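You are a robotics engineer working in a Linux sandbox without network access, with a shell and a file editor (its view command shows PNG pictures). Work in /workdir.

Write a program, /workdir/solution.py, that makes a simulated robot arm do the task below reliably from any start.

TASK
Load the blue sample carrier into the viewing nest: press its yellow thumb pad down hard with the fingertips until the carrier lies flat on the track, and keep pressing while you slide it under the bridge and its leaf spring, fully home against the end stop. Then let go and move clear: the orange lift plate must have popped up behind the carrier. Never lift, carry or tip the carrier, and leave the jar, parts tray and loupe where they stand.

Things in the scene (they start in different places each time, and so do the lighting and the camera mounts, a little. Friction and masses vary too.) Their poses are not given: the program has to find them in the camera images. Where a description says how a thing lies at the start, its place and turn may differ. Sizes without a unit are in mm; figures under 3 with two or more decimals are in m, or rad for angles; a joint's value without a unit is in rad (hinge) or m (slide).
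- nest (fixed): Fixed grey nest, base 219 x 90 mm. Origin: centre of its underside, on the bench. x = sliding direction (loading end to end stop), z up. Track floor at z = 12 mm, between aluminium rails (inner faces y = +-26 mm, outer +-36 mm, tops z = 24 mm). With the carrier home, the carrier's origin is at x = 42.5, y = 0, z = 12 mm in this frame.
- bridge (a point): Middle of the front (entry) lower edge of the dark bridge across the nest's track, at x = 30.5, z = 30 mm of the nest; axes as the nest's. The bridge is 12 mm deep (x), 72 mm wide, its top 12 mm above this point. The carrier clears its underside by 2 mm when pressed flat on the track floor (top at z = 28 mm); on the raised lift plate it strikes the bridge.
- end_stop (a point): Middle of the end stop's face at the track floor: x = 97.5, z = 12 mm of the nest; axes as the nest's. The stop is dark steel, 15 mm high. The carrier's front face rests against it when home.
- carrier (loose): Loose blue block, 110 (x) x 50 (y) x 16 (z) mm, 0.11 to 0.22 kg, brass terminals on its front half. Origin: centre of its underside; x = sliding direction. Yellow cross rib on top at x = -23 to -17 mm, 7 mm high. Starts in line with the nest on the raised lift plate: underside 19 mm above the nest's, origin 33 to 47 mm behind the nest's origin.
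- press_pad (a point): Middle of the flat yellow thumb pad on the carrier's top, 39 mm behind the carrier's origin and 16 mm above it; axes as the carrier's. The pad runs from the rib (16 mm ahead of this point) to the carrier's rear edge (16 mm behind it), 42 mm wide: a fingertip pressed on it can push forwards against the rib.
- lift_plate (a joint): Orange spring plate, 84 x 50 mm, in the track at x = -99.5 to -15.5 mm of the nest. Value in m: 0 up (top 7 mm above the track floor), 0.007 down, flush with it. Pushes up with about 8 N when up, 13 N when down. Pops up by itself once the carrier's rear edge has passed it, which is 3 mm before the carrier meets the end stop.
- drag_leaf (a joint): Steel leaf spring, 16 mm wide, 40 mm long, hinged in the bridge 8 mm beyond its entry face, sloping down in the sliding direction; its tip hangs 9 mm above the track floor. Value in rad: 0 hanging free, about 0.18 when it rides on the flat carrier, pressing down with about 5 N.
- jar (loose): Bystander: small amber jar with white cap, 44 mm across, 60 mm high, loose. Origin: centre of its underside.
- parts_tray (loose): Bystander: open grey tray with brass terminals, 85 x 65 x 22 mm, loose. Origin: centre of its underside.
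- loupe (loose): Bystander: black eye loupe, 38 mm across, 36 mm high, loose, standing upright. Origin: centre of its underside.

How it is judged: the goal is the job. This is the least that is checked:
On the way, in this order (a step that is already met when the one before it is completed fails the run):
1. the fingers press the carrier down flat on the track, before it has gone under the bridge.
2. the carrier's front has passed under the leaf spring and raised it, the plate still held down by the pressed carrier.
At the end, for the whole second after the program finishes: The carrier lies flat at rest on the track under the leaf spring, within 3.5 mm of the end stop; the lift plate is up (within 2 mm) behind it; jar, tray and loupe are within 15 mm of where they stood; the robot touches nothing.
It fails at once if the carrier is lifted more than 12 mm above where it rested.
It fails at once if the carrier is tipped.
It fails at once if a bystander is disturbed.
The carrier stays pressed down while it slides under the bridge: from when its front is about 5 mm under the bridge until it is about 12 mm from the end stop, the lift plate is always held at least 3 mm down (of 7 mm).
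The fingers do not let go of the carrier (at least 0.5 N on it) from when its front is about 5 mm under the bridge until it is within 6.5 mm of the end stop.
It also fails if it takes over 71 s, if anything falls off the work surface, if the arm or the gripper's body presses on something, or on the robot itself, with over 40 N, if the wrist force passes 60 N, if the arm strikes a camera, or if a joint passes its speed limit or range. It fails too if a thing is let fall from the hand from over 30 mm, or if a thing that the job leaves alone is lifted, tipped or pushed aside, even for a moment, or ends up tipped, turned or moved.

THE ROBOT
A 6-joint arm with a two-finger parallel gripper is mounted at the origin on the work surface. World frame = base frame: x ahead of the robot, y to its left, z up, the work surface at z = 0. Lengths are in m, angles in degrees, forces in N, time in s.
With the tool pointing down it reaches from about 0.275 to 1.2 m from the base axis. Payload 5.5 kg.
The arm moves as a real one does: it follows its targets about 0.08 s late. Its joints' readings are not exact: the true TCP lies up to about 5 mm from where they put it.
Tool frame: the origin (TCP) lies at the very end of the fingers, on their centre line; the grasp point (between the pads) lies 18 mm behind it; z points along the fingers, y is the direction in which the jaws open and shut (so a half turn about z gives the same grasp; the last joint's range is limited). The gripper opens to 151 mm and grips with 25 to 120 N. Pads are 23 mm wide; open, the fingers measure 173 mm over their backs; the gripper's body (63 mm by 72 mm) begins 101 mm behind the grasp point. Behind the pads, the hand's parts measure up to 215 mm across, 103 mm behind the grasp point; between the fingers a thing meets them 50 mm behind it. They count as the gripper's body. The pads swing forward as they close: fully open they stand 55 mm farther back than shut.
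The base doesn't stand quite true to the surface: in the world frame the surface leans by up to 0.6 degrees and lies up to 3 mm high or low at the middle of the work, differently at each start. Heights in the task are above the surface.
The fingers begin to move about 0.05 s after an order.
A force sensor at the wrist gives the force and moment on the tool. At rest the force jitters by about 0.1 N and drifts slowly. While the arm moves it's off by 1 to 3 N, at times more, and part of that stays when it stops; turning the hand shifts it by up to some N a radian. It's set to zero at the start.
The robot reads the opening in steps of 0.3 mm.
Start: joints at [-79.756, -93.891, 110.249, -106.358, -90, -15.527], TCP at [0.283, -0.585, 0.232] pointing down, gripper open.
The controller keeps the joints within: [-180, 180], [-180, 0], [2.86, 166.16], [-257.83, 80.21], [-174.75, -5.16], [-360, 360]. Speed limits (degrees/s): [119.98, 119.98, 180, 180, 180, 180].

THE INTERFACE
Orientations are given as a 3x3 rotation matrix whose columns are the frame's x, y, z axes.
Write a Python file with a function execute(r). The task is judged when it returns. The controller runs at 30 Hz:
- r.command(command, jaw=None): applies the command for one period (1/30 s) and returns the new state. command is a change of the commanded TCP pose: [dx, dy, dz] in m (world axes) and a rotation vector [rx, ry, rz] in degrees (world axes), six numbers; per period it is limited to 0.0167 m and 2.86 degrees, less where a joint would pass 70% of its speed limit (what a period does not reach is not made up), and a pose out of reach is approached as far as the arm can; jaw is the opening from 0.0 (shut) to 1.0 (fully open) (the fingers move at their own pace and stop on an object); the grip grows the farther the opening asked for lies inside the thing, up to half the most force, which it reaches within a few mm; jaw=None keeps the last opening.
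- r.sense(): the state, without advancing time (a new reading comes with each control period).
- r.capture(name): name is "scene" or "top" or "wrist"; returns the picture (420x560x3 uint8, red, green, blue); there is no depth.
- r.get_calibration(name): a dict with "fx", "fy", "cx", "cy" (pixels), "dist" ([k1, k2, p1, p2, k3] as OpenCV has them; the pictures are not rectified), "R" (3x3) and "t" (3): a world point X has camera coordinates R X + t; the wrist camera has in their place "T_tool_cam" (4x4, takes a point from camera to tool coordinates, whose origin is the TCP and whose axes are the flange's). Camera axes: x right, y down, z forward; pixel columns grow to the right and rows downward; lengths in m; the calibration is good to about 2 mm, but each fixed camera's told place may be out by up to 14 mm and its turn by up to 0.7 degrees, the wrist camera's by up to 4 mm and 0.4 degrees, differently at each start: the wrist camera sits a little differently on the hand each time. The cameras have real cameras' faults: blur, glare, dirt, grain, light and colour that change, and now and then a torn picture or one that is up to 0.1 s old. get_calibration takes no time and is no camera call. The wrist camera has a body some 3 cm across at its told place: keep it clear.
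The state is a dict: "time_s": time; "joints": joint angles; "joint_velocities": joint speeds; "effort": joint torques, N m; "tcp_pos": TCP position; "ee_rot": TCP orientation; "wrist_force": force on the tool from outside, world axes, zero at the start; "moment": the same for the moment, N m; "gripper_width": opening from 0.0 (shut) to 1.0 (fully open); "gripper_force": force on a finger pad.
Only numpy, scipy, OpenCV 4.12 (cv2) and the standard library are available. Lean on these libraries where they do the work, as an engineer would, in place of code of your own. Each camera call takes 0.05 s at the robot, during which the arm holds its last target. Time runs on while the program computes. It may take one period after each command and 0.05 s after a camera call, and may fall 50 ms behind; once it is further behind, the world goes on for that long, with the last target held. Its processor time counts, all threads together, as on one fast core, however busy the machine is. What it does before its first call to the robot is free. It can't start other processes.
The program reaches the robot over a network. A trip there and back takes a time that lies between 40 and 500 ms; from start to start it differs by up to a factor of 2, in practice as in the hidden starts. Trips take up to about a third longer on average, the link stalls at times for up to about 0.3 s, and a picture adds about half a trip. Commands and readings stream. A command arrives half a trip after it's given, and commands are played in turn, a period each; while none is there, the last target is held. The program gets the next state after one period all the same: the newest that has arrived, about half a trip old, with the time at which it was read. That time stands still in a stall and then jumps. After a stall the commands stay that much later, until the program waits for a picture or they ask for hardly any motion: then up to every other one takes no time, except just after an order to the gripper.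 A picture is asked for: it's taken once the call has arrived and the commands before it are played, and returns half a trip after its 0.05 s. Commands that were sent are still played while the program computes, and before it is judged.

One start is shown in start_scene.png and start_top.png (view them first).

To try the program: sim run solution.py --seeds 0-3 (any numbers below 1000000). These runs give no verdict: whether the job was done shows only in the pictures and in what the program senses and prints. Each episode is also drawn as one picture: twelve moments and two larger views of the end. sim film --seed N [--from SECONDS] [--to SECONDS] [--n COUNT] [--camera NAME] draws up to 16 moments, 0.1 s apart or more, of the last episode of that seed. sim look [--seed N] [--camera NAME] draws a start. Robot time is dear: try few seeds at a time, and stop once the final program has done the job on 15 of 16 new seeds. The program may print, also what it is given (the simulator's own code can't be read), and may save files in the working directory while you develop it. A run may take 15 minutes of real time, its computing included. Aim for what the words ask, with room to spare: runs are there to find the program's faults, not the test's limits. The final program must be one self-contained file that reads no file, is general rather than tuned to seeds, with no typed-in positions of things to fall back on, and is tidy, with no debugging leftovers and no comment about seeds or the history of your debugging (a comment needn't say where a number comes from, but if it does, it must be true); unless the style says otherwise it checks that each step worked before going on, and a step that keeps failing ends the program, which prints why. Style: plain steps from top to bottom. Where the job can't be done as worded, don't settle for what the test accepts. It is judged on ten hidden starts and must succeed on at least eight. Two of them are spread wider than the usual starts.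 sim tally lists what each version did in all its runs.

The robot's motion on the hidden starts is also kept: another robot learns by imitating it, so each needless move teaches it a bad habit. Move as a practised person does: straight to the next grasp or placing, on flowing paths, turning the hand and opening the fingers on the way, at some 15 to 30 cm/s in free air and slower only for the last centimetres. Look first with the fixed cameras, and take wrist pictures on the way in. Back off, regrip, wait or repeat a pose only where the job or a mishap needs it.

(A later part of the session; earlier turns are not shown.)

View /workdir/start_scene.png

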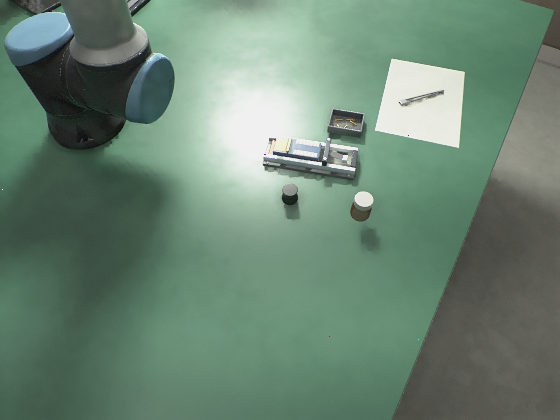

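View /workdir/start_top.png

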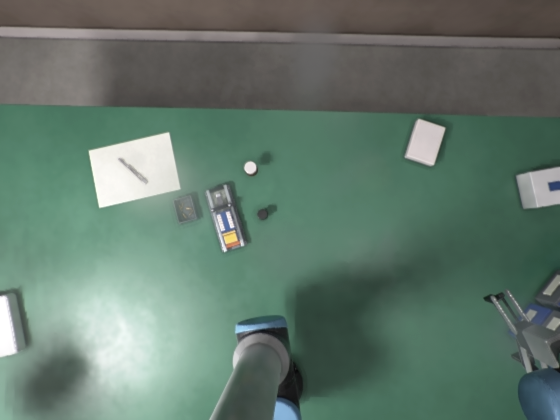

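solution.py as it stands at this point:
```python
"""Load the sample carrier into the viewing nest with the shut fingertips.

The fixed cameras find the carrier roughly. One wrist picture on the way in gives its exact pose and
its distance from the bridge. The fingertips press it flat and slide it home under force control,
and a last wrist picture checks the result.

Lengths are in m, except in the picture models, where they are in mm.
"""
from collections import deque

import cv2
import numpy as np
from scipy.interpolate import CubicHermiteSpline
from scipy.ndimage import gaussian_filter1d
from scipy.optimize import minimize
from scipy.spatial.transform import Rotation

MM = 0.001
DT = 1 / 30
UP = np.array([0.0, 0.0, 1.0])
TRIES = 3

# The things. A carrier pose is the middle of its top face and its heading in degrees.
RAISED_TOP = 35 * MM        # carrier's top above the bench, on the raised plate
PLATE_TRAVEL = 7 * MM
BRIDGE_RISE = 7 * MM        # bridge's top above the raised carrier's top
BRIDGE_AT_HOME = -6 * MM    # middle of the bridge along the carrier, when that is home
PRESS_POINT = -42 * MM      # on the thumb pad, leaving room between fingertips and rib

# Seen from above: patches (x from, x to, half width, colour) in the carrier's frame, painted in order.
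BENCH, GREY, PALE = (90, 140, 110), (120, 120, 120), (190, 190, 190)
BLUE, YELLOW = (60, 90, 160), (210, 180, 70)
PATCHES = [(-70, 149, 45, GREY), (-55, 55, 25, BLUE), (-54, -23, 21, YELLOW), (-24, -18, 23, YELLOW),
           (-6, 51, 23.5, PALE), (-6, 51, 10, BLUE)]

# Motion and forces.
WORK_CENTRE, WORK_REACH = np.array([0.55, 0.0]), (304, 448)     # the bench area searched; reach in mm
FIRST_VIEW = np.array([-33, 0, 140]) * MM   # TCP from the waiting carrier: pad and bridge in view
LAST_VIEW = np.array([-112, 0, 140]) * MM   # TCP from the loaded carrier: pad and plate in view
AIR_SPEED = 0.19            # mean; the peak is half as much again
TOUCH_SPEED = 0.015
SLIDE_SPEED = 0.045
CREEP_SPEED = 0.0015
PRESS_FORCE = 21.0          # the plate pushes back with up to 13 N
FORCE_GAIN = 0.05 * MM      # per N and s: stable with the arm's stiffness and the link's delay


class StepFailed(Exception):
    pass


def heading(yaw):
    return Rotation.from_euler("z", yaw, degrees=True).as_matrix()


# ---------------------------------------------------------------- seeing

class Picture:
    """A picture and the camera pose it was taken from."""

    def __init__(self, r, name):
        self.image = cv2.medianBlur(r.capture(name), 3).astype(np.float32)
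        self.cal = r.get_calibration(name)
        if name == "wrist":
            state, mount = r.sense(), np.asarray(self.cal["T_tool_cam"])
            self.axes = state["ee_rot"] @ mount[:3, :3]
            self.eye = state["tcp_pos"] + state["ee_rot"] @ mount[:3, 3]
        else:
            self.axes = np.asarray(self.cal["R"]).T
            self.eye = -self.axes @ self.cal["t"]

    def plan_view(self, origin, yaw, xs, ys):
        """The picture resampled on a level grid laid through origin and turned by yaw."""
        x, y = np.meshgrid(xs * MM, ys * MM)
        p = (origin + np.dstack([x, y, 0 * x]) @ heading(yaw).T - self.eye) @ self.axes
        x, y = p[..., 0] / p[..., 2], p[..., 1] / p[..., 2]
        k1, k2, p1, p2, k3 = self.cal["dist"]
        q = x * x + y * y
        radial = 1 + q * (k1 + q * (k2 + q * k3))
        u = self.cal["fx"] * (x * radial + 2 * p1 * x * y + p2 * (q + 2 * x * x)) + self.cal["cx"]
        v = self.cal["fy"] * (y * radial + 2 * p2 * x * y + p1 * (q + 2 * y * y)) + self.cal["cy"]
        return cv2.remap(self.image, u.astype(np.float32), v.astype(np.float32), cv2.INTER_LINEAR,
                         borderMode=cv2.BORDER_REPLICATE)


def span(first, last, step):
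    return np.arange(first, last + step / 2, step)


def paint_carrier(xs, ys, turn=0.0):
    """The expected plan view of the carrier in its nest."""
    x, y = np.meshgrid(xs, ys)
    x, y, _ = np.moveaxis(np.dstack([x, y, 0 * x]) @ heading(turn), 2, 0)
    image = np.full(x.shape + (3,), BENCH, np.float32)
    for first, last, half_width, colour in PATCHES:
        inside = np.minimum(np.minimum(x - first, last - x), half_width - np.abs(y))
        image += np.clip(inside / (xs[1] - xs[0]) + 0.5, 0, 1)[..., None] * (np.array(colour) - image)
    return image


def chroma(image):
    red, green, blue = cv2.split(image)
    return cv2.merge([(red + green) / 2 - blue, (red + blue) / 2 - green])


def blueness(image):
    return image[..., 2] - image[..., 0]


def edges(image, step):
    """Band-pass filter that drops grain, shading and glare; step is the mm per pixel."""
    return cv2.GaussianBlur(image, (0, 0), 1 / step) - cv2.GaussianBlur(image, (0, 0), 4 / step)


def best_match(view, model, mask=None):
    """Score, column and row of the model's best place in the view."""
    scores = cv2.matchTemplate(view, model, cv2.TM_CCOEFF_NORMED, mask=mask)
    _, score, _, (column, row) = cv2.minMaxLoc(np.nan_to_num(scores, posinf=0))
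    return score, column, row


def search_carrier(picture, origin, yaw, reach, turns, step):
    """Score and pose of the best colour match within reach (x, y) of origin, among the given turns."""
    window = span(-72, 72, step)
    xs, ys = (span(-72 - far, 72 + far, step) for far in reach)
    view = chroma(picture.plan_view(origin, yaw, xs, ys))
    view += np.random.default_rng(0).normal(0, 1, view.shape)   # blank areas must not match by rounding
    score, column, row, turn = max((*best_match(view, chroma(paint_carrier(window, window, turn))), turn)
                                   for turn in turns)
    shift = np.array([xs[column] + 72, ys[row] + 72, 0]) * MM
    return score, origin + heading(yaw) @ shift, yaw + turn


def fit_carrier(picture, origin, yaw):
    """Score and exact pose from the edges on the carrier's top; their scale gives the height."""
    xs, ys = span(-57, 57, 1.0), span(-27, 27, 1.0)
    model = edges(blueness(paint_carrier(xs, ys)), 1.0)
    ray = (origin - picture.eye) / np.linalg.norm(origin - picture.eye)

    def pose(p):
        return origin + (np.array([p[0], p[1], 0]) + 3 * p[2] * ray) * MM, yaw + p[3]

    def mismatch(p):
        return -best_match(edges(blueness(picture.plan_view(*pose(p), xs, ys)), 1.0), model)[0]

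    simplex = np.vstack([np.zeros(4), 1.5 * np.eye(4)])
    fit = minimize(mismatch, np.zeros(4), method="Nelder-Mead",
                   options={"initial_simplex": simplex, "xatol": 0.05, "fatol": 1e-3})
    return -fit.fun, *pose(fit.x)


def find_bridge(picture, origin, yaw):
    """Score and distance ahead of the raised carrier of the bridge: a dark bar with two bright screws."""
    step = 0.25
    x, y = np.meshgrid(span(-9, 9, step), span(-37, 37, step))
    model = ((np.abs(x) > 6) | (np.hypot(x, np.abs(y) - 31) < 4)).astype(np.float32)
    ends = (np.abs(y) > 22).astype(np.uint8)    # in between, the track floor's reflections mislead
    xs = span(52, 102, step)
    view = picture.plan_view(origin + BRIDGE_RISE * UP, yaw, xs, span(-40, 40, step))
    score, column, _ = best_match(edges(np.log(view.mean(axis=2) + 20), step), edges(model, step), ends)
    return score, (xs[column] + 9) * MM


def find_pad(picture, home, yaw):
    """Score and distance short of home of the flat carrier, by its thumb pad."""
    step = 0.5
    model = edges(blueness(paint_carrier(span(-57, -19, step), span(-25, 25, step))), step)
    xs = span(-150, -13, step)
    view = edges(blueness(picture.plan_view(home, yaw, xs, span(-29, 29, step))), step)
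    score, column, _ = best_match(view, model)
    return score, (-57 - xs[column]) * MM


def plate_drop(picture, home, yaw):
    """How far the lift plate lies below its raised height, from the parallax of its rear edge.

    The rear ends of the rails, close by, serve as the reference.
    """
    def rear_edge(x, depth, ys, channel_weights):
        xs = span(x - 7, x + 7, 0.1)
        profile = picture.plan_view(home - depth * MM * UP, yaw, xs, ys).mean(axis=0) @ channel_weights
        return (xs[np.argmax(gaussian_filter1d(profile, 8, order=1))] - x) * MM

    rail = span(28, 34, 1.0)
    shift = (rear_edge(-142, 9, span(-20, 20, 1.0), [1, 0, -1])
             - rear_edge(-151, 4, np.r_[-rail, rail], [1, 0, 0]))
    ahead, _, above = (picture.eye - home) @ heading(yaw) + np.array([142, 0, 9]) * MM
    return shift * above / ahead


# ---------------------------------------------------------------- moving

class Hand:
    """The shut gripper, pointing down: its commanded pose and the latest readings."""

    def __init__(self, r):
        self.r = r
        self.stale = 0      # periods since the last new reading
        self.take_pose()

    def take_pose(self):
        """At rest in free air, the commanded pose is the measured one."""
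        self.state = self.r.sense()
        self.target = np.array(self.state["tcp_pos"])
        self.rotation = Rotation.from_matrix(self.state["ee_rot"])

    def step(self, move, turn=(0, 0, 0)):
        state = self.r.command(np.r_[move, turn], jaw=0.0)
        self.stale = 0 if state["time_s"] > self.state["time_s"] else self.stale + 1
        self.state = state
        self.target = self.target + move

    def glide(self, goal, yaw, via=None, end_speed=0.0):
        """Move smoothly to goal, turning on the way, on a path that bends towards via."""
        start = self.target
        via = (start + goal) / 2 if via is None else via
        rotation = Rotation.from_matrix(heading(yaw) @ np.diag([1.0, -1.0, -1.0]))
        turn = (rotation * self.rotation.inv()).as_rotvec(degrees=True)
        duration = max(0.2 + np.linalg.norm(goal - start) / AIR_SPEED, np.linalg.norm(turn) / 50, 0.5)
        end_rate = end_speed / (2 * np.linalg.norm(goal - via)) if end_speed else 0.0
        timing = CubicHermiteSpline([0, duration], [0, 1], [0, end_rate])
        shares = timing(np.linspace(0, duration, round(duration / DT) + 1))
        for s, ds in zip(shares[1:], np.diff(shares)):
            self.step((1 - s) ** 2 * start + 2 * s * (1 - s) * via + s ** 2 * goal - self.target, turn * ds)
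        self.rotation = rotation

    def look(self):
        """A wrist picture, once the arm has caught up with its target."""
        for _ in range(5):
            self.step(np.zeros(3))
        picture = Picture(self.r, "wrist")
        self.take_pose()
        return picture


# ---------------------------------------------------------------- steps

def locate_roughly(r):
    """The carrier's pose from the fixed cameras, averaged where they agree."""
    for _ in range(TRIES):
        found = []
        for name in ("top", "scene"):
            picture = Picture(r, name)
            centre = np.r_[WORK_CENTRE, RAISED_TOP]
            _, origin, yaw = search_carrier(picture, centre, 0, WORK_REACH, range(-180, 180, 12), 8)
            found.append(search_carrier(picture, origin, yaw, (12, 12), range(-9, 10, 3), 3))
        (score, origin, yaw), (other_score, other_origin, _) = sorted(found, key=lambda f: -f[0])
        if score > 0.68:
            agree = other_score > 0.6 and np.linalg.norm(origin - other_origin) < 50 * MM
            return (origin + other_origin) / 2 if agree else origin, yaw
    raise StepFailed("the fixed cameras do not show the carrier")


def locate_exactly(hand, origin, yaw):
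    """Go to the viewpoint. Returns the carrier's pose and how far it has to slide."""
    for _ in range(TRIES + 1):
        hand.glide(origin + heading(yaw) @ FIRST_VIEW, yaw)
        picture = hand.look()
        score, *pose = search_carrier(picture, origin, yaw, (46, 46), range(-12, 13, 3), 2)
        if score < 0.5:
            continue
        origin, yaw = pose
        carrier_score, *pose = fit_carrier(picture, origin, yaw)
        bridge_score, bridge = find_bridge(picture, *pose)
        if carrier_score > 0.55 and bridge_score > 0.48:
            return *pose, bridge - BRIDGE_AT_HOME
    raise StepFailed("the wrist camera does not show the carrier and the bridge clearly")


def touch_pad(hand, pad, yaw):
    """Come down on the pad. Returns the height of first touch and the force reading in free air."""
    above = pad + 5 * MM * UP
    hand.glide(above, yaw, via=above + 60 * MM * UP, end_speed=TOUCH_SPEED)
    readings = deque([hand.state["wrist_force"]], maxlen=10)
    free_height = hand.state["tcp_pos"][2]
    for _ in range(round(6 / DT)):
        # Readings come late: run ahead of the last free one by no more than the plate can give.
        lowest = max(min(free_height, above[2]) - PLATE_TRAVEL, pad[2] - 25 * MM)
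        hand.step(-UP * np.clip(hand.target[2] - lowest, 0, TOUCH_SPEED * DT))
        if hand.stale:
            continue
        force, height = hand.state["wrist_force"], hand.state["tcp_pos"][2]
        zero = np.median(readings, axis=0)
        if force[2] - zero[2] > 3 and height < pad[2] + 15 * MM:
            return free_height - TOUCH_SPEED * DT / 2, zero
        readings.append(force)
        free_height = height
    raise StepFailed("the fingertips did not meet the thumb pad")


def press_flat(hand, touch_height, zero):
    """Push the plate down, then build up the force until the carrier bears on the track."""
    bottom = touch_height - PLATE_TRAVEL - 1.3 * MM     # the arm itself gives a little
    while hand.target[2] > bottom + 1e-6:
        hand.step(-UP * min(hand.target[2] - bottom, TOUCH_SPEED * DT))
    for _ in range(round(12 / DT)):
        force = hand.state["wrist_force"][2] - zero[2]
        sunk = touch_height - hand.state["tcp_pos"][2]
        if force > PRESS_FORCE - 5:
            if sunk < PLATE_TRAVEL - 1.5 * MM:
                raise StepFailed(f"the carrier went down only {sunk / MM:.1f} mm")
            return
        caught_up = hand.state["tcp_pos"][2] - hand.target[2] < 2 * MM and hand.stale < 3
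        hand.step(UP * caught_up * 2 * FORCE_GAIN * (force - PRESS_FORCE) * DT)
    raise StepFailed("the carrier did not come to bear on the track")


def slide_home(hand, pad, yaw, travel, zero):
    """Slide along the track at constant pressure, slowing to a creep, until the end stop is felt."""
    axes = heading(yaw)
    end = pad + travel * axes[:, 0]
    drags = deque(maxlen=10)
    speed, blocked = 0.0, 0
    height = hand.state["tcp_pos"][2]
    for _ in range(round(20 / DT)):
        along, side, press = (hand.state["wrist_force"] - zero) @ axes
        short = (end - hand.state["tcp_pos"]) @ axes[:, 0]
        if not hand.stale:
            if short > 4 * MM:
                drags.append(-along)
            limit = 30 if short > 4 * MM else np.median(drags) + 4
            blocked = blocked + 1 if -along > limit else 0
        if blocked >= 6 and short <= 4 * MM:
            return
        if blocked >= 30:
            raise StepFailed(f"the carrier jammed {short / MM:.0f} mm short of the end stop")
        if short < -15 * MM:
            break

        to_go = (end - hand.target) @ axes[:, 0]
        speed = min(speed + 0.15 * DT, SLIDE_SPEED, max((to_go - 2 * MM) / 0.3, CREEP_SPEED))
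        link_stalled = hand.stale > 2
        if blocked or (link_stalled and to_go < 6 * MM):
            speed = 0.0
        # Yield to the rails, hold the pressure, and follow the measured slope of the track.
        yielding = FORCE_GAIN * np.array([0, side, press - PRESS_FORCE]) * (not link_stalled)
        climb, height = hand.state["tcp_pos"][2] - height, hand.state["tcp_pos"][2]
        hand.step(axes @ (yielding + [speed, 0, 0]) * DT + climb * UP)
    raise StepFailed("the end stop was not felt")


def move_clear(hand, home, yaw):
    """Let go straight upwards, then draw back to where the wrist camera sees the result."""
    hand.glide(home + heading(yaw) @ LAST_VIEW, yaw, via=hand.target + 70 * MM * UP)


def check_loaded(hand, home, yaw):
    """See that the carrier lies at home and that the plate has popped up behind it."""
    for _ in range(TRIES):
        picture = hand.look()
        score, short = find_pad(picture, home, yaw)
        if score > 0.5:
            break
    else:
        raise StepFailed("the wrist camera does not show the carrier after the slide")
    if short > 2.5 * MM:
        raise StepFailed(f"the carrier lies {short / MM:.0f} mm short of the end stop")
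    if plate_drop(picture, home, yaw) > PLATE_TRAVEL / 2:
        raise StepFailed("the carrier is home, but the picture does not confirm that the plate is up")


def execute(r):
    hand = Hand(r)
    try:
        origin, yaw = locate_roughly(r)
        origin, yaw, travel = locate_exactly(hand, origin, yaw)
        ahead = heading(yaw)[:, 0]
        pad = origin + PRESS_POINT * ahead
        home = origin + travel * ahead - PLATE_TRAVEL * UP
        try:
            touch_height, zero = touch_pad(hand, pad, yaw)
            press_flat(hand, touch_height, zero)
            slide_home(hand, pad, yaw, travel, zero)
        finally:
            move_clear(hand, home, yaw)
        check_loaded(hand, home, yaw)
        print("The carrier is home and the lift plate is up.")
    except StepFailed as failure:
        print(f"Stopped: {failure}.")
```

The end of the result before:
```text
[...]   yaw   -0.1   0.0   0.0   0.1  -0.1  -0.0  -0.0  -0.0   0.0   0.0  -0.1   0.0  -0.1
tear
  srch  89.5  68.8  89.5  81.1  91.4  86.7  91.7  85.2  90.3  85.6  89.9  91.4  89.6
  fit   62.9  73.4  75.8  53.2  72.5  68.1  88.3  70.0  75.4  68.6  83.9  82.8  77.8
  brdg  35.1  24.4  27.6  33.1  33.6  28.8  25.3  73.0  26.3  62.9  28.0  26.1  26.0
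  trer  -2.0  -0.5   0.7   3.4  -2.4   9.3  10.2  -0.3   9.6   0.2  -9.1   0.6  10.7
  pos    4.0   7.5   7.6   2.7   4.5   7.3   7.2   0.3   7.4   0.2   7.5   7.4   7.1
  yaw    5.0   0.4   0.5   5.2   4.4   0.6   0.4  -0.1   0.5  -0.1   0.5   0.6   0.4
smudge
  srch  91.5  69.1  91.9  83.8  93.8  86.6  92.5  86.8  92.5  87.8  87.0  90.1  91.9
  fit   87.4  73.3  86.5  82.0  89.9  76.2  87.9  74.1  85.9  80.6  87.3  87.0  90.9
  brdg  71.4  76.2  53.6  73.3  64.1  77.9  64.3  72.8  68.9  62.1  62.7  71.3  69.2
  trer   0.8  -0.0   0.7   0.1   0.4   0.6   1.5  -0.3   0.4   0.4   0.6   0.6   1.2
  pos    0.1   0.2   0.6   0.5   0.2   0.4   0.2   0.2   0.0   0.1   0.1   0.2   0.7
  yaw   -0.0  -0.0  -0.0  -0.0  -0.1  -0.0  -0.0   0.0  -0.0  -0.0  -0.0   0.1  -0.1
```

```bash
cd /workdir; python3 - <<'E'
s=open('solution.py').read()
def rep(a,b):
    global s
    assert s.count(a)==1,a
    s=s.replace(a,b)
rep('''        score, *pose = search_carrier(picture, origin, yaw, (46, 46), range(-12, 13, 3), 2)
        if score < 0.5:
            continue
        origin, yaw = pose
        carrier_score, *pose = fit_carrier(picture, origin, yaw)
        bridge_score, bridge = find_bridge(picture, *pose)
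        if carrier_score > 0.55 and bridge_score > 0.48:
            return *pose, bridge - BRIDGE_AT_HOME
''','''        _, *pose = search_carrier(picture, origin, yaw, (46, 46), range(-12, 13, 3), 2)
        score, *pose = fit_carrier(picture, *pose)
        if score > 0.5:
            origin, yaw = pose
            score, bridge = find_bridge(picture, origin, yaw)
            if score > 0.42:
                return origin, yaw, bridge - BRIDGE_AT_HOME
''')
rep('''        short = (end - hand.state["tcp_pos"]) @ axes[:, 0]
        if not hand.stale:
''','''        short = (end - hand.state["tcp_pos"]) @ axes[:, 0]
        # Near the end, the stop shows as a lasting rise above the drag felt just before.
        if not hand.stale:
''')
rep("Lengths are in m, except in the picture models, where they are in mm.","Lengths are in m, except for the grids and models of the plan views, which are in mm.")
open('solution.py','w').write(s)
E
cat solution.py; python3 -m pyflakes solution.py 2>&1 | head -3
```

```bash
cd /workdir; sim run solution.py --seeds 1000-1007
```

```text
"""Load the sample carrier into the viewing nest with the shut fingertips.

The fixed cameras find the carrier roughly. One wrist picture on the way in gives its exact pose and
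its distance from the bridge. The fingertips press it flat and slide it home under force control,
and a last wrist picture checks the result.

Lengths are in m, except for the grids and models of the plan views, which are in mm.
"""
from collections import deque

import cv2
import numpy as np
from scipy.interpolate import CubicHermiteSpline
from scipy.ndimage import gaussian_filter1d
from scipy.optimize import minimize
from scipy.spatial.transform import Rotation

MM = 0.001
DT = 1 / 30
UP = np.array([0.0, 0.0, 1.0])
TRIES = 3

# The things. A carrier pose is the middle of its top face and its heading in degrees.
RAISED_TOP = 35 * MM        # carrier's top above the bench, on the raised plate
PLATE_TRAVEL = 7 * MM
BRIDGE_RISE = 7 * MM        # bridge's top above the raised carrier's top
BRIDGE_AT_HOME = -6 * MM    # middle of the bridge along the carrier, when that is home
PRESS_POINT = -42 * MM      # on the thumb pad, leaving room between fingertips and rib

# Seen from above: patches (x from, x to, half width, colour) in the carrier's frame, painted in order.
BENCH, GREY, PALE = (90, 140, 110), (120, 120, 120), (190, 190, 190)
BLUE, YELLOW = (60, 90, 160), (210, 180, 70)
PATCHES = [(-70, 149, 45, GREY), (-55, 55, 25, BLUE), (-54, -23, 21, YELLOW), (-24, -18, 23, YELLOW),
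           (-6, 51, 23.5, PALE), (-6, 51, 10, BLUE)]

# Motion and forces.
WORK_CENTRE, WORK_REACH = np.array([0.55, 0.0]), (304, 448)     # the bench area searched; reach in mm
FIRST_VIEW = np.array([-33, 0, 140]) * MM   # TCP from the waiting carrier: pad and bridge in view
LAST_VIEW = np.array([-112, 0, 140]) * MM   # TCP from the loaded carrier: pad and plate in view
AIR_SPEED = 0.19            # mean; the peak is half as much again
TOUCH_SPEED = 0.015
SLIDE_SPEED = 0.045
CREEP_SPEED = 0.0015
PRESS_FORCE = 21.0          # the plate pushes back with up to 13 N
FORCE_GAIN = 0.05 * MM      # per N and s: stable with the arm's stiffness and the link's delay


class StepFailed(Exception):
    pass


def heading(yaw):
    return Rotation.from_euler("z", yaw, degrees=True).as_matrix()


# ---------------------------------------------------------------- seeing

class Picture:
    """A picture and the camera pose it was taken from."""

    def __init__(self, r, name):
        self.image = cv2.medianBlur(r.capture(name), 3).astype(np.float32)
        self.cal = r.get_calibration(name)
        if name == "wrist":
            state, mount = r.sense(), np.asarray(self.cal["T_tool_cam"])
            self.axes = state["ee_rot"] @ mount[:3, :3]
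            self.eye = state["tcp_pos"] + state["ee_rot"] @ mount[:3, 3]
        else:
            self.axes = np.asarray(self.cal["R"]).T
            self.eye = -self.axes @ self.cal["t"]

    def plan_view(self, origin, yaw, xs, ys):
        """The picture resampled on a level grid laid through origin and turned by yaw."""
        x, y = np.meshgrid(xs * MM, ys * MM)
        p = (origin + np.dstack([x, y, 0 * x]) @ heading(yaw).T - self.eye) @ self.axes
        x, y = p[..., 0] / p[..., 2], p[..., 1] / p[..., 2]
        k1, k2, p1, p2, k3 = self.cal["dist"]
        q = x * x + y * y
        radial = 1 + q * (k1 + q * (k2 + q * k3))
        u = self.cal["fx"] * (x * radial + 2 * p1 * x * y + p2 * (q + 2 * x * x)) + self.cal["cx"]
        v = self.cal["fy"] * (y * radial + 2 * p2 * x * y + p1 * (q + 2 * y * y)) + self.cal["cy"]
        return cv2.remap(self.image, u.astype(np.float32), v.astype(np.float32), cv2.INTER_LINEAR,
                         borderMode=cv2.BORDER_REPLICATE)


def span(first, last, step):
    return np.arange(first, last + step / 2, step)


def paint_carrier(xs, ys, turn=0.0):
    """The expected plan view of the carrier in its nest."""
    x, y = np.meshgrid(xs, ys)
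    x, y, _ = np.moveaxis(np.dstack([x, y, 0 * x]) @ heading(turn), 2, 0)
    image = np.full(x.shape + (3,), BENCH, np.float32)
    for first, last, half_width, colour in PATCHES:
        inside = np.minimum(np.minimum(x - first, last - x), half_width - np.abs(y))
        image += np.clip(inside / (xs[1] - xs[0]) + 0.5, 0, 1)[..., None] * (np.array(colour) - image)
    return image


def chroma(image):
    red, green, blue = cv2.split(image)
    return cv2.merge([(red + green) / 2 - blue, (red + blue) / 2 - green])


def blueness(image):
    return image[..., 2] - image[..., 0]


def edges(image, step):
    """Band-pass filter that drops grain, shading and glare; step is the mm per pixel."""
    return cv2.GaussianBlur(image, (0, 0), 1 / step) - cv2.GaussianBlur(image, (0, 0), 4 / step)


def best_match(view, model, mask=None):
    """Score, column and row of the model's best place in the view."""
    scores = cv2.matchTemplate(view, model, cv2.TM_CCOEFF_NORMED, mask=mask)
    _, score, _, (column, row) = cv2.minMaxLoc(np.nan_to_num(scores, posinf=0))
    return score, column, row


def search_carrier(picture, origin, yaw, reach, turns, step):
    """Score and pose of the best colour match within reach (x, y) of origin, among the given turns."""
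    window = span(-72, 72, step)
    xs, ys = (span(-72 - far, 72 + far, step) for far in reach)
    view = chroma(picture.plan_view(origin, yaw, xs, ys))
    view += np.random.default_rng(0).normal(0, 1, view.shape)   # blank areas must not match by rounding
    score, column, row, turn = max((*best_match(view, chroma(paint_carrier(window, window, turn))), turn)
                                   for turn in turns)
    shift = np.array([xs[column] + 72, ys[row] + 72, 0]) * MM
    return score, origin + heading(yaw) @ shift, yaw + turn


def fit_carrier(picture, origin, yaw):
    """Score and exact pose from the edges on the carrier's top; their scale gives the height."""
    xs, ys = span(-57, 57, 1.0), span(-27, 27, 1.0)
    model = edges(blueness(paint_carrier(xs, ys)), 1.0)
    ray = (origin - picture.eye) / np.linalg.norm(origin - picture.eye)

    def pose(p):
        return origin + (np.array([p[0], p[1], 0]) + 3 * p[2] * ray) * MM, yaw + p[3]

    def mismatch(p):
        return -best_match(edges(blueness(picture.plan_view(*pose(p), xs, ys)), 1.0), model)[0]

    simplex = np.vstack([np.zeros(4), 1.5 * np.eye(4)])
    fit = minimize(mismatch, np.zeros(4), method="Nelder-Mead",
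                   options={"initial_simplex": simplex, "xatol": 0.05, "fatol": 1e-3})
    return -fit.fun, *pose(fit.x)


def find_bridge(picture, origin, yaw):
    """Score and distance ahead of the raised carrier of the bridge: a dark bar with two bright screws."""
    step = 0.25
    x, y = np.meshgrid(span(-9, 9, step), span(-37, 37, step))
    model = ((np.abs(x) > 6) | (np.hypot(x, np.abs(y) - 31) < 4)).astype(np.float32)
    ends = (np.abs(y) > 22).astype(np.uint8)    # in between, the track floor's reflections mislead
    xs = span(52, 102, step)
    view = picture.plan_view(origin + BRIDGE_RISE * UP, yaw, xs, span(-40, 40, step))
    score, column, _ = best_match(edges(np.log(view.mean(axis=2) + 20), step), edges(model, step), ends)
    return score, (xs[column] + 9) * MM


def find_pad(picture, home, yaw):
    """Score and distance short of home of the flat carrier, by its thumb pad."""
    step = 0.5
    model = edges(blueness(paint_carrier(span(-57, -19, step), span(-25, 25, step))), step)
    xs = span(-150, -13, step)
    view = edges(blueness(picture.plan_view(home, yaw, xs, span(-29, 29, step))), step)
    score, column, _ = best_match(view, model)
    return score, (-57 - xs[column]) * MM


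def plate_drop(picture, home, yaw):
    """How far the lift plate lies below its raised height, from the parallax of its rear edge.

    The rear ends of the rails, close by, serve as the reference.
    """
    def rear_edge(x, depth, ys, channel_weights):
        xs = span(x - 7, x + 7, 0.1)
        profile = picture.plan_view(home - depth * MM * UP, yaw, xs, ys).mean(axis=0) @ channel_weights
        return (xs[np.argmax(gaussian_filter1d(profile, 8, order=1))] - x) * MM

    rail = span(28, 34, 1.0)
    shift = (rear_edge(-142, 9, span(-20, 20, 1.0), [1, 0, -1])
             - rear_edge(-151, 4, np.r_[-rail, rail], [1, 0, 0]))
    ahead, _, above = (picture.eye - home) @ heading(yaw) + np.array([142, 0, 9]) * MM
    return shift * above / ahead


# ---------------------------------------------------------------- moving

class Hand:
    """The shut gripper, pointing down: its commanded pose and the latest readings."""

    def __init__(self, r):
        self.r = r
        self.stale = 0      # periods since the last new reading
        self.take_pose()

    def take_pose(self):
        """At rest in free air, the commanded pose is the measured one."""
        self.state = self.r.sense()
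        self.target = np.array(self.state["tcp_pos"])
        self.rotation = Rotation.from_matrix(self.state["ee_rot"])

    def step(self, move, turn=(0, 0, 0)):
        state = self.r.command(np.r_[move, turn], jaw=0.0)
        self.stale = 0 if state["time_s"] > self.state["time_s"] else self.stale + 1
        self.state = state
        self.target = self.target + move

    def glide(self, goal, yaw, via=None, end_speed=0.0):
        """Move smoothly to goal, turning on the way, on a path that bends towards via."""
        start = self.target
        via = (start + goal) / 2 if via is None else via
        rotation = Rotation.from_matrix(heading(yaw) @ np.diag([1.0, -1.0, -1.0]))
        turn = (rotation * self.rotation.inv()).as_rotvec(degrees=True)
        duration = max(0.2 + np.linalg.norm(goal - start) / AIR_SPEED, np.linalg.norm(turn) / 50, 0.5)
        end_rate = end_speed / (2 * np.linalg.norm(goal - via)) if end_speed else 0.0
        timing = CubicHermiteSpline([0, duration], [0, 1], [0, end_rate])
        shares = timing(np.linspace(0, duration, round(duration / DT) + 1))
        for s, ds in zip(shares[1:], np.diff(shares)):
            self.step((1 - s) ** 2 * start + 2 * s * (1 - s) * via + s ** 2 * goal - self.target, turn * ds)
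        self.rotation = rotation

    def look(self):
        """A wrist picture, once the arm has caught up with its target."""
        for _ in range(5):
            self.step(np.zeros(3))
        picture = Picture(self.r, "wrist")
        self.take_pose()
        return picture


# ---------------------------------------------------------------- steps

def locate_roughly(r):
    """The carrier's pose from the fixed cameras, averaged where they agree."""
    for _ in range(TRIES):
        found = []
        for name in ("top", "scene"):
            picture = Picture(r, name)
            centre = np.r_[WORK_CENTRE, RAISED_TOP]
            _, origin, yaw = search_carrier(picture, centre, 0, WORK_REACH, range(-180, 180, 12), 8)
            found.append(search_carrier(picture, origin, yaw, (12, 12), range(-9, 10, 3), 3))
        (score, origin, yaw), (other_score, other_origin, _) = sorted(found, key=lambda f: -f[0])
        if score > 0.68:
            agree = other_score > 0.6 and np.linalg.norm(origin - other_origin) < 50 * MM
            return (origin + other_origin) / 2 if agree else origin, yaw
    raise StepFailed("the fixed cameras do not show the carrier")


def locate_exactly(hand, origin, yaw):
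    """Go to the viewpoint. Returns the carrier's pose and how far it has to slide."""
    for _ in range(TRIES + 1):
        hand.glide(origin + heading(yaw) @ FIRST_VIEW, yaw)
        picture = hand.look()
        _, *pose = search_carrier(picture, origin, yaw, (46, 46), range(-12, 13, 3), 2)
        score, *pose = fit_carrier(picture, *pose)
        if score > 0.5:
            origin, yaw = pose
            score, bridge = find_bridge(picture, origin, yaw)
            if score > 0.42:
                return origin, yaw, bridge - BRIDGE_AT_HOME
    raise StepFailed("the wrist camera does not show the carrier and the bridge clearly")


def touch_pad(hand, pad, yaw):
    """Come down on the pad. Returns the height of first touch and the force reading in free air."""
    above = pad + 5 * MM * UP
    hand.glide(above, yaw, via=above + 60 * MM * UP, end_speed=TOUCH_SPEED)
    readings = deque([hand.state["wrist_force"]], maxlen=10)
    free_height = hand.state["tcp_pos"][2]
    for _ in range(round(6 / DT)):
        # Readings come late: run ahead of the last free one by no more than the plate can give.
        lowest = max(min(free_height, above[2]) - PLATE_TRAVEL, pad[2] - 25 * MM)
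        hand.step(-UP * np.clip(hand.target[2] - lowest, 0, TOUCH_SPEED * DT))
        if hand.stale:
            continue
        force, height = hand.state["wrist_force"], hand.state["tcp_pos"][2]
        zero = np.median(readings, axis=0)
        if force[2] - zero[2] > 3 and height < pad[2] + 15 * MM:
            return free_height - TOUCH_SPEED * DT / 2, zero
        readings.append(force)
        free_height = height
    raise StepFailed("the fingertips did not meet the thumb pad")


def press_flat(hand, touch_height, zero):
    """Push the plate down, then build up the force until the carrier bears on the track."""
    bottom = touch_height - PLATE_TRAVEL - 1.3 * MM     # the arm itself gives a little
    while hand.target[2] > bottom + 1e-6:
        hand.step(-UP * min(hand.target[2] - bottom, TOUCH_SPEED * DT))
    for _ in range(round(12 / DT)):
        force = hand.state["wrist_force"][2] - zero[2]
        sunk = touch_height - hand.state["tcp_pos"][2]
        if force > PRESS_FORCE - 5:
            if sunk < PLATE_TRAVEL - 1.5 * MM:
                raise StepFailed(f"the carrier went down only {sunk / MM:.1f} mm")
            return
        caught_up = hand.state["tcp_pos"][2] - hand.target[2] < 2 * MM and hand.stale < 3
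        hand.step(UP * caught_up * 2 * FORCE_GAIN * (force - PRESS_FORCE) * DT)
    raise StepFailed("the carrier did not come to bear on the track")


def slide_home(hand, pad, yaw, travel, zero):
    """Slide along the track at constant pressure, slowing to a creep, until the end stop is felt."""
    axes = heading(yaw)
    end = pad + travel * axes[:, 0]
    drags = deque(maxlen=10)
    speed, blocked = 0.0, 0
    height = hand.state["tcp_pos"][2]
    for _ in range(round(20 / DT)):
        along, side, press = (hand.state["wrist_force"] - zero) @ axes
        short = (end - hand.state["tcp_pos"]) @ axes[:, 0]
        # Near the end, the stop shows as a lasting rise above the drag felt just before.
        if not hand.stale:
            if short > 4 * MM:
                drags.append(-along)
            limit = 30 if short > 4 * MM else np.median(drags) + 4
            blocked = blocked + 1 if -along > limit else 0
        if blocked >= 6 and short <= 4 * MM:
            return
        if blocked >= 30:
            raise StepFailed(f"the carrier jammed {short / MM:.0f} mm short of the end stop")
        if short < -15 * MM:
            break

        to_go = (end - hand.target) @ axes[:, 0]
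        speed = min(speed + 0.15 * DT, SLIDE_SPEED, max((to_go - 2 * MM) / 0.3, CREEP_SPEED))
        link_stalled = hand.stale > 2
        if blocked or (link_stalled and to_go < 6 * MM):
            speed = 0.0
        # Yield to the rails, hold the pressure, and follow the measured slope of the track.
        yielding = FORCE_GAIN * np.array([0, side, press - PRESS_FORCE]) * (not link_stalled)
        climb, height = hand.state["tcp_pos"][2] - height, hand.state["tcp_pos"][2]
        hand.step(axes @ (yielding + [speed, 0, 0]) * DT + climb * UP)
    raise StepFailed("the end stop was not felt")


def move_clear(hand, home, yaw):
    """Let go straight upwards, then draw back to where the wrist camera sees the result."""
    hand.glide(home + heading(yaw) @ LAST_VIEW, yaw, via=hand.target + 70 * MM * UP)


def check_loaded(hand, home, yaw):
    """See that the carrier lies at home and that the plate has popped up behind it."""
    for _ in range(TRIES):
        picture = hand.look()
        score, short = find_pad(picture, home, yaw)
        if score > 0.5:
            break
    else:
        raise StepFailed("the wrist camera does not show the carrier after the slide")
    if short > 2.5 * MM:
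        raise StepFailed(f"the carrier lies {short / MM:.0f} mm short of the end stop")
    if plate_drop(picture, home, yaw) > PLATE_TRAVEL / 2:
        raise StepFailed("the carrier is home, but the picture does not confirm that the plate is up")


def execute(r):
    hand = Hand(r)
    try:
        origin, yaw = locate_roughly(r)
        origin, yaw, travel = locate_exactly(hand, origin, yaw)
        ahead = heading(yaw)[:, 0]
        pad = origin + PRESS_POINT * ahead
        home = origin + travel * ahead - PLATE_TRAVEL * UP
        try:
            touch_height, zero = touch_pad(hand, pad, yaw)
            press_flat(hand, touch_height, zero)
            slide_home(hand, pad, yaw, travel, zero)
        finally:
            move_clear(hand, home, yaw)
        check_loaded(hand, home, yaw)
        print("The carrier is home and the lift plate is up.")
    except StepFailed as failure:
        print(f"Stopped: {failure}.")
```

```text
seed 1000: ran (16.06 s, 0.62 s of it while the program computed)
  peaks (forces smoothed over 0.04 s; joint_speed as a share of its limit): {'wrist_N': 40.11, 'joint_speed': 0.29}
  printed:
    The carrier is home and the lift plate is up.
seed 1001: ran (15.24 s, 0.5 s of it while the program computed)
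  peaks (forces smoothed over 0.04 s; joint_speed as a share of its limit): {'wrist_N': 31.54, 'joint_speed': 0.21}
  printed:
    The carrier is home and the lift plate is up.
seed 1002: ran (14.72 s, 0.48 s of it while the program computed)
  peaks (forces smoothed over 0.04 s; joint_speed as a share of its limit): {'wrist_N': 39.13, 'joint_speed': 0.22}
  printed:
    The carrier is home and the lift plate is up.
seed 1003: ran (13.87 s, 0.56 s of it while the program computed)
  peaks (forces smoothed over 0.04 s; joint_speed as a share of its limit): {'wrist_N': 33.01, 'joint_speed': 0.22}
  printed:
    The carrier is home and the lift plate is up.
seed 1004: ran (15.07 s, 0.65 s of it while the program computed)
  peaks (forces smoothed over 0.04 s; joint_speed as a share of its limit): {'wrist_N': 36.73, 'joint_speed': 0.22}
  printed:
    The carrier is home and the lift plate is up.
seed 1005: ran (15.32 s, 0.7 s of it while the program computed)
  peaks (forces smoothed over 0.04 s; joint_speed as a share of its limit): {'wrist_N': 38.8, 'joint_speed': 0.28}
  printed:
    The carrier is home and the lift plate is up.
seed 1006: ran (13.95 s, 0.77 s of it while the program computed)
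  peaks (forces smoothed over 0.04 s; joint_speed as a share of its limit): {'wrist_N': 35.11, 'joint_speed': 0.26}
  printed:
    The carrier is home and the lift plate is up.
seed 1007: ran (15.01 s, 0.67 s of it while the program computed)
  peaks (forces smoothed over 0.04 s; joint_speed as a share of its limit): {'wrist_N': 35.61, 'joint_speed': 0.29}
  printed:
    The carrier is home and the lift plate is up.
seed 1000 drawn, picture: /workdir/pics/film_25_1000.png
seed 1001 drawn, picture: /workdir/pics/film_25_1001.png
seed 1002 drawn, picture: /workdir/pics/film_25_1002.png
seed 1003 drawn, picture: /workdir/pics/film_25_1003.png
seed 1004 drawn, picture: /workdir/pics/film_25_1004.png
seed 1005 drawn, picture: /workdir/pics/film_25_1005.png
seed 1006 drawn, picture: /workdir/pics/film_25_1006.png
seed 1007 drawn, picture: /workdir/pics/film_25_1007.png
8 run
```

```bash
cd /workdir; sim run solution.py --seeds 1008-1015 | grep -v drawn; sim tally; python3 -c "
import cv2,glob,numpy as np
F=[glob.glob(f'pics/film_*_{s}.png')[0] for s in range(1000,1016)]
I=[cv2.imread(f)[675:1000,100:500] for f in F]
cv2.imwrite('m1.png',np.vstack([np.hstack(I[i:i+4]) for i in range(0,16,4)]))"; sim film --seed 1000 --from 7 --to 15 --n 16 --camera wrist
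```

View /workdir/m1.png

```text
seed 1008: ran (15.18 s, 0.57 s of it while the program computed)
  peaks (forces smoothed over 0.04 s; joint_speed as a share of its limit): {'wrist_N': 36.93, 'joint_speed': 0.26}
  printed:
    The carrier is home and the lift plate is up.
seed 1009: ran (13.8 s, 0.45 s of it while the program computed)
  peaks (forces smoothed over 0.04 s; joint_speed as a share of its limit): {'wrist_N': 37.05, 'joint_speed': 0.26}
  printed:
    The carrier is home and the lift plate is up.
seed 1010: ran (14.43 s, 0.44 s of it while the program computed)
  peaks (forces smoothed over 0.04 s; joint_speed as a share of its limit): {'wrist_N': 40.72, 'joint_speed': 0.22}
  printed:
    The carrier is home and the lift plate is up.
seed 1011: ran (15.23 s, 0.49 s of it while the program computed)
  peaks (forces smoothed over 0.04 s; joint_speed as a share of its limit): {'wrist_N': 37.86, 'joint_speed': 0.24}
  printed:
    The carrier is home and the lift plate is up.
seed 1012: ran (14.87 s, 0.68 s of it while the program computed)
  peaks (forces smoothed over 0.04 s; joint_speed as a share of its limit): {'wrist_N': 34.23, 'joint_speed': 0.25}
  printed:
    The carrier is home and the lift plate is up.
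seed 1013: ran (13.96 s, 0.84 s of it while the program computed)
  peaks (forces smoothed over 0.04 s; joint_speed as a share of its limit): {'wrist_N': 34.25, 'joint_speed': 0.23}
  printed:
    The carrier is home and the lift plate is up.
seed 1014: ran (15.33 s, 0.69 s of it while the program computed)
  peaks (forces smoothed over 0.04 s; joint_speed as a share of its limit): {'wrist_N': 36.2, 'joint_speed': 0.26}
  printed:
    The carrier is home and the lift plate is up.
seed 1015: ran (15.25 s, 0.72 s of it while the program computed)
  peaks (forces smoothed over 0.04 s; joint_speed as a share of its limit): {'wrist_N': 34.44, 'joint_speed': 0.25}
  printed:
    The carrier is home and the lift plate is up.
8 run
version 1, probe0.py: 1 runs, on seeds 1; peak wrist force 0 N, highest fall 0 mm, largest shift of a thing to be left alone 0 mm
version 2, probe1.py: 3 runs, on seeds 0-2; peak wrist force 1 N, highest fall 0 mm, largest shift of a thing to be left alone 0 mm
version 3, probe2.py: 1 runs, on seeds 3; peak wrist force 57 N, highest fall 0 mm, largest shift of a thing to be left alone 0 mm
version 4, dev.py: 3 runs, on seeds 0-2; peak wrist force 42 N, highest fall 0 mm, largest shift of a thing to be left alone 0 mm
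version 5, dev.py: 5 runs, on seeds 8,11-12,21,23; peak wrist force 38 N, highest fall 0 mm, largest shift of a thing to be left alone 0 mm
version 6, dev.py: 4 runs, on seeds 6,9,19,22; peak wrist force 34 N, highest fall 0 mm, largest shift of a thing to be left alone 0 mm
version 7, solution.py as it stands: 16 runs, on seeds 1000-1015; peak wrist force 41 N, highest fall 0 mm, largest shift of a thing to be left alone 0 mm
picture: /workdir/pics/part_0_1000.png
```

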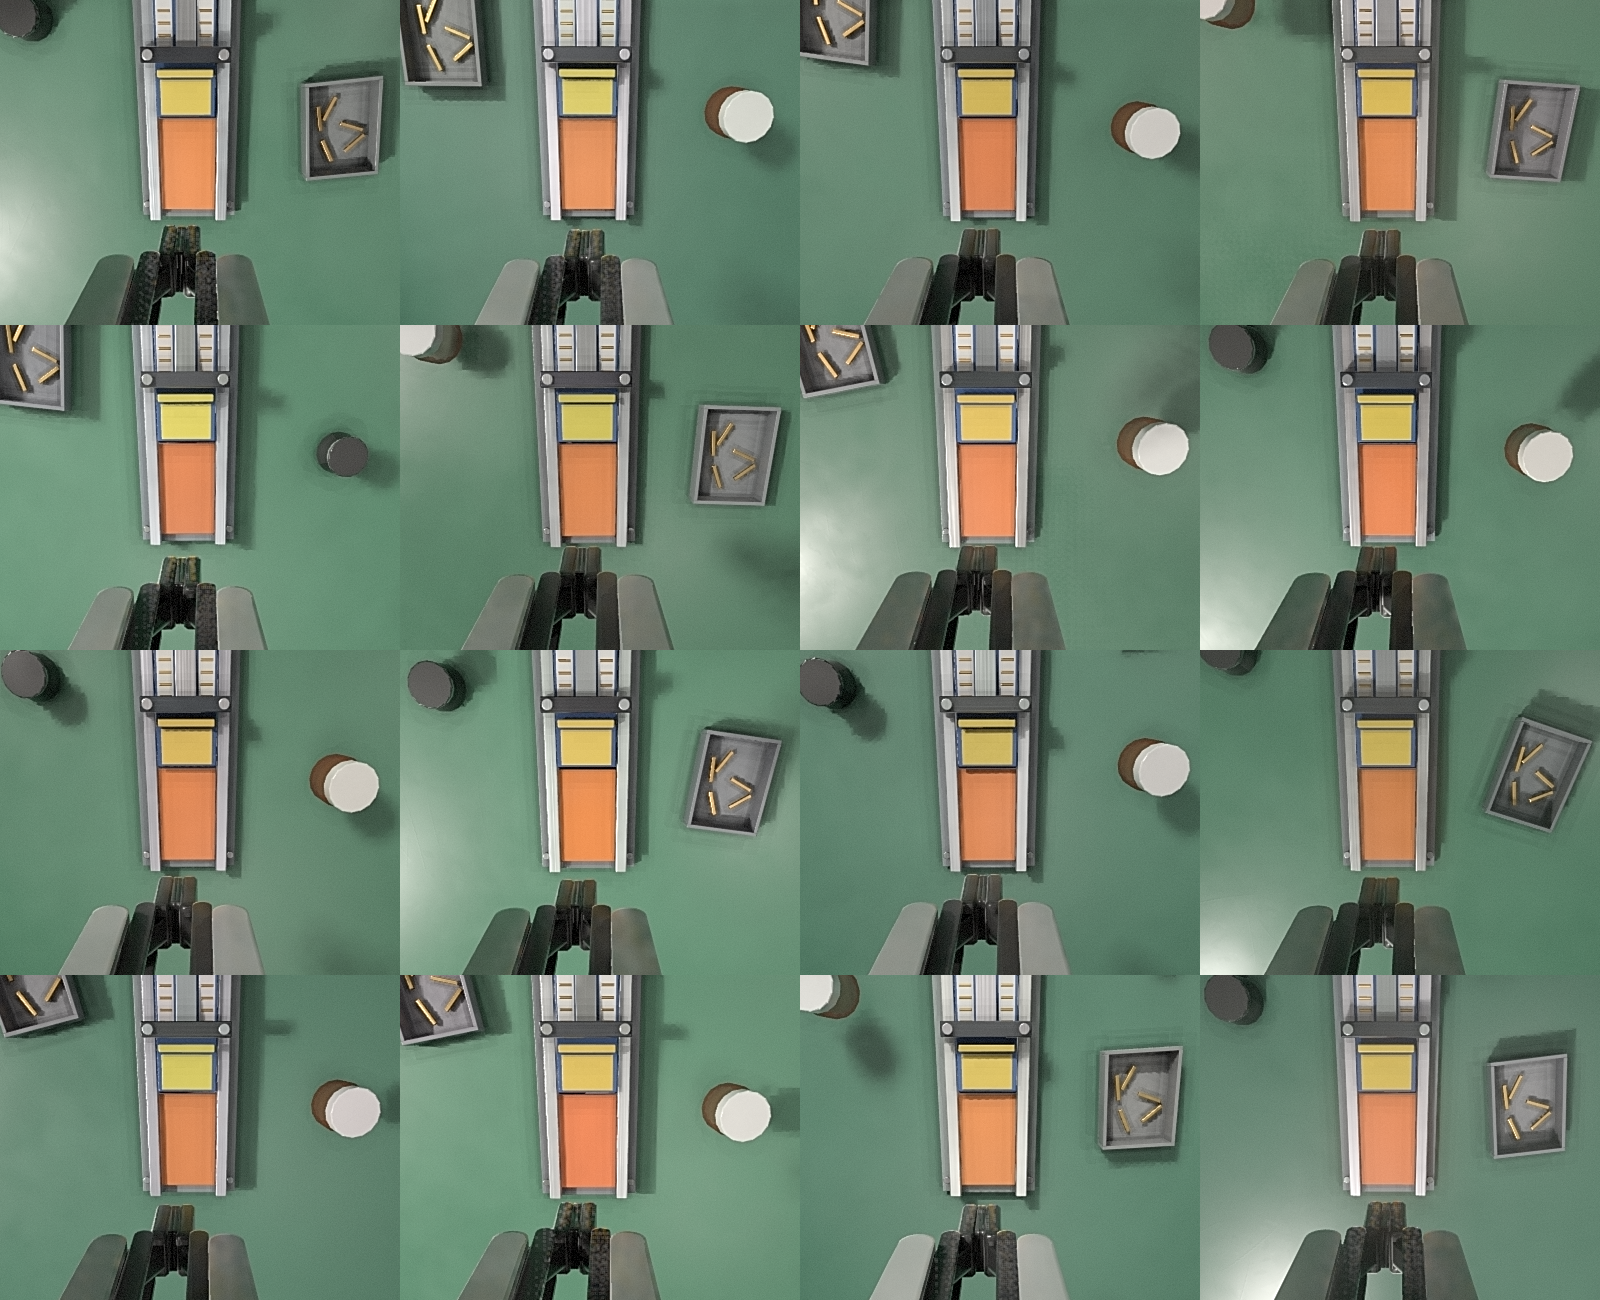

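View /workdir/pics/part_0_1000.png

```bash
cd /workdir; mkdir -p dev_files; mv probe*.py coarse.py rect.py vis.py z.py an.py pl.py tune.py t[2-5].py offline.py dev.py rec_tail.py m1.png m2.png data dev_files/; rm -rf __pycache__; ls
```

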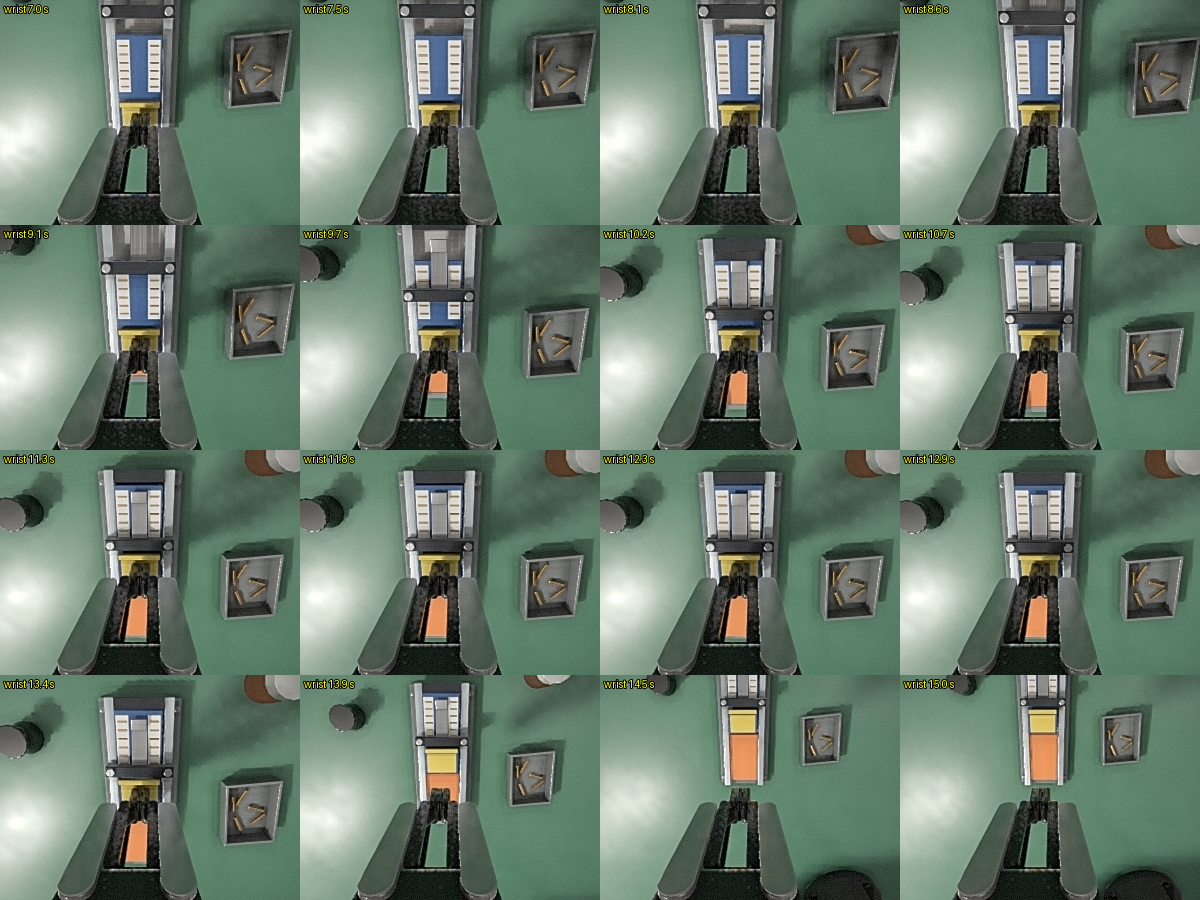

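```text
dev_files
pics
solution.py
start_scene.png
start_top.png
```

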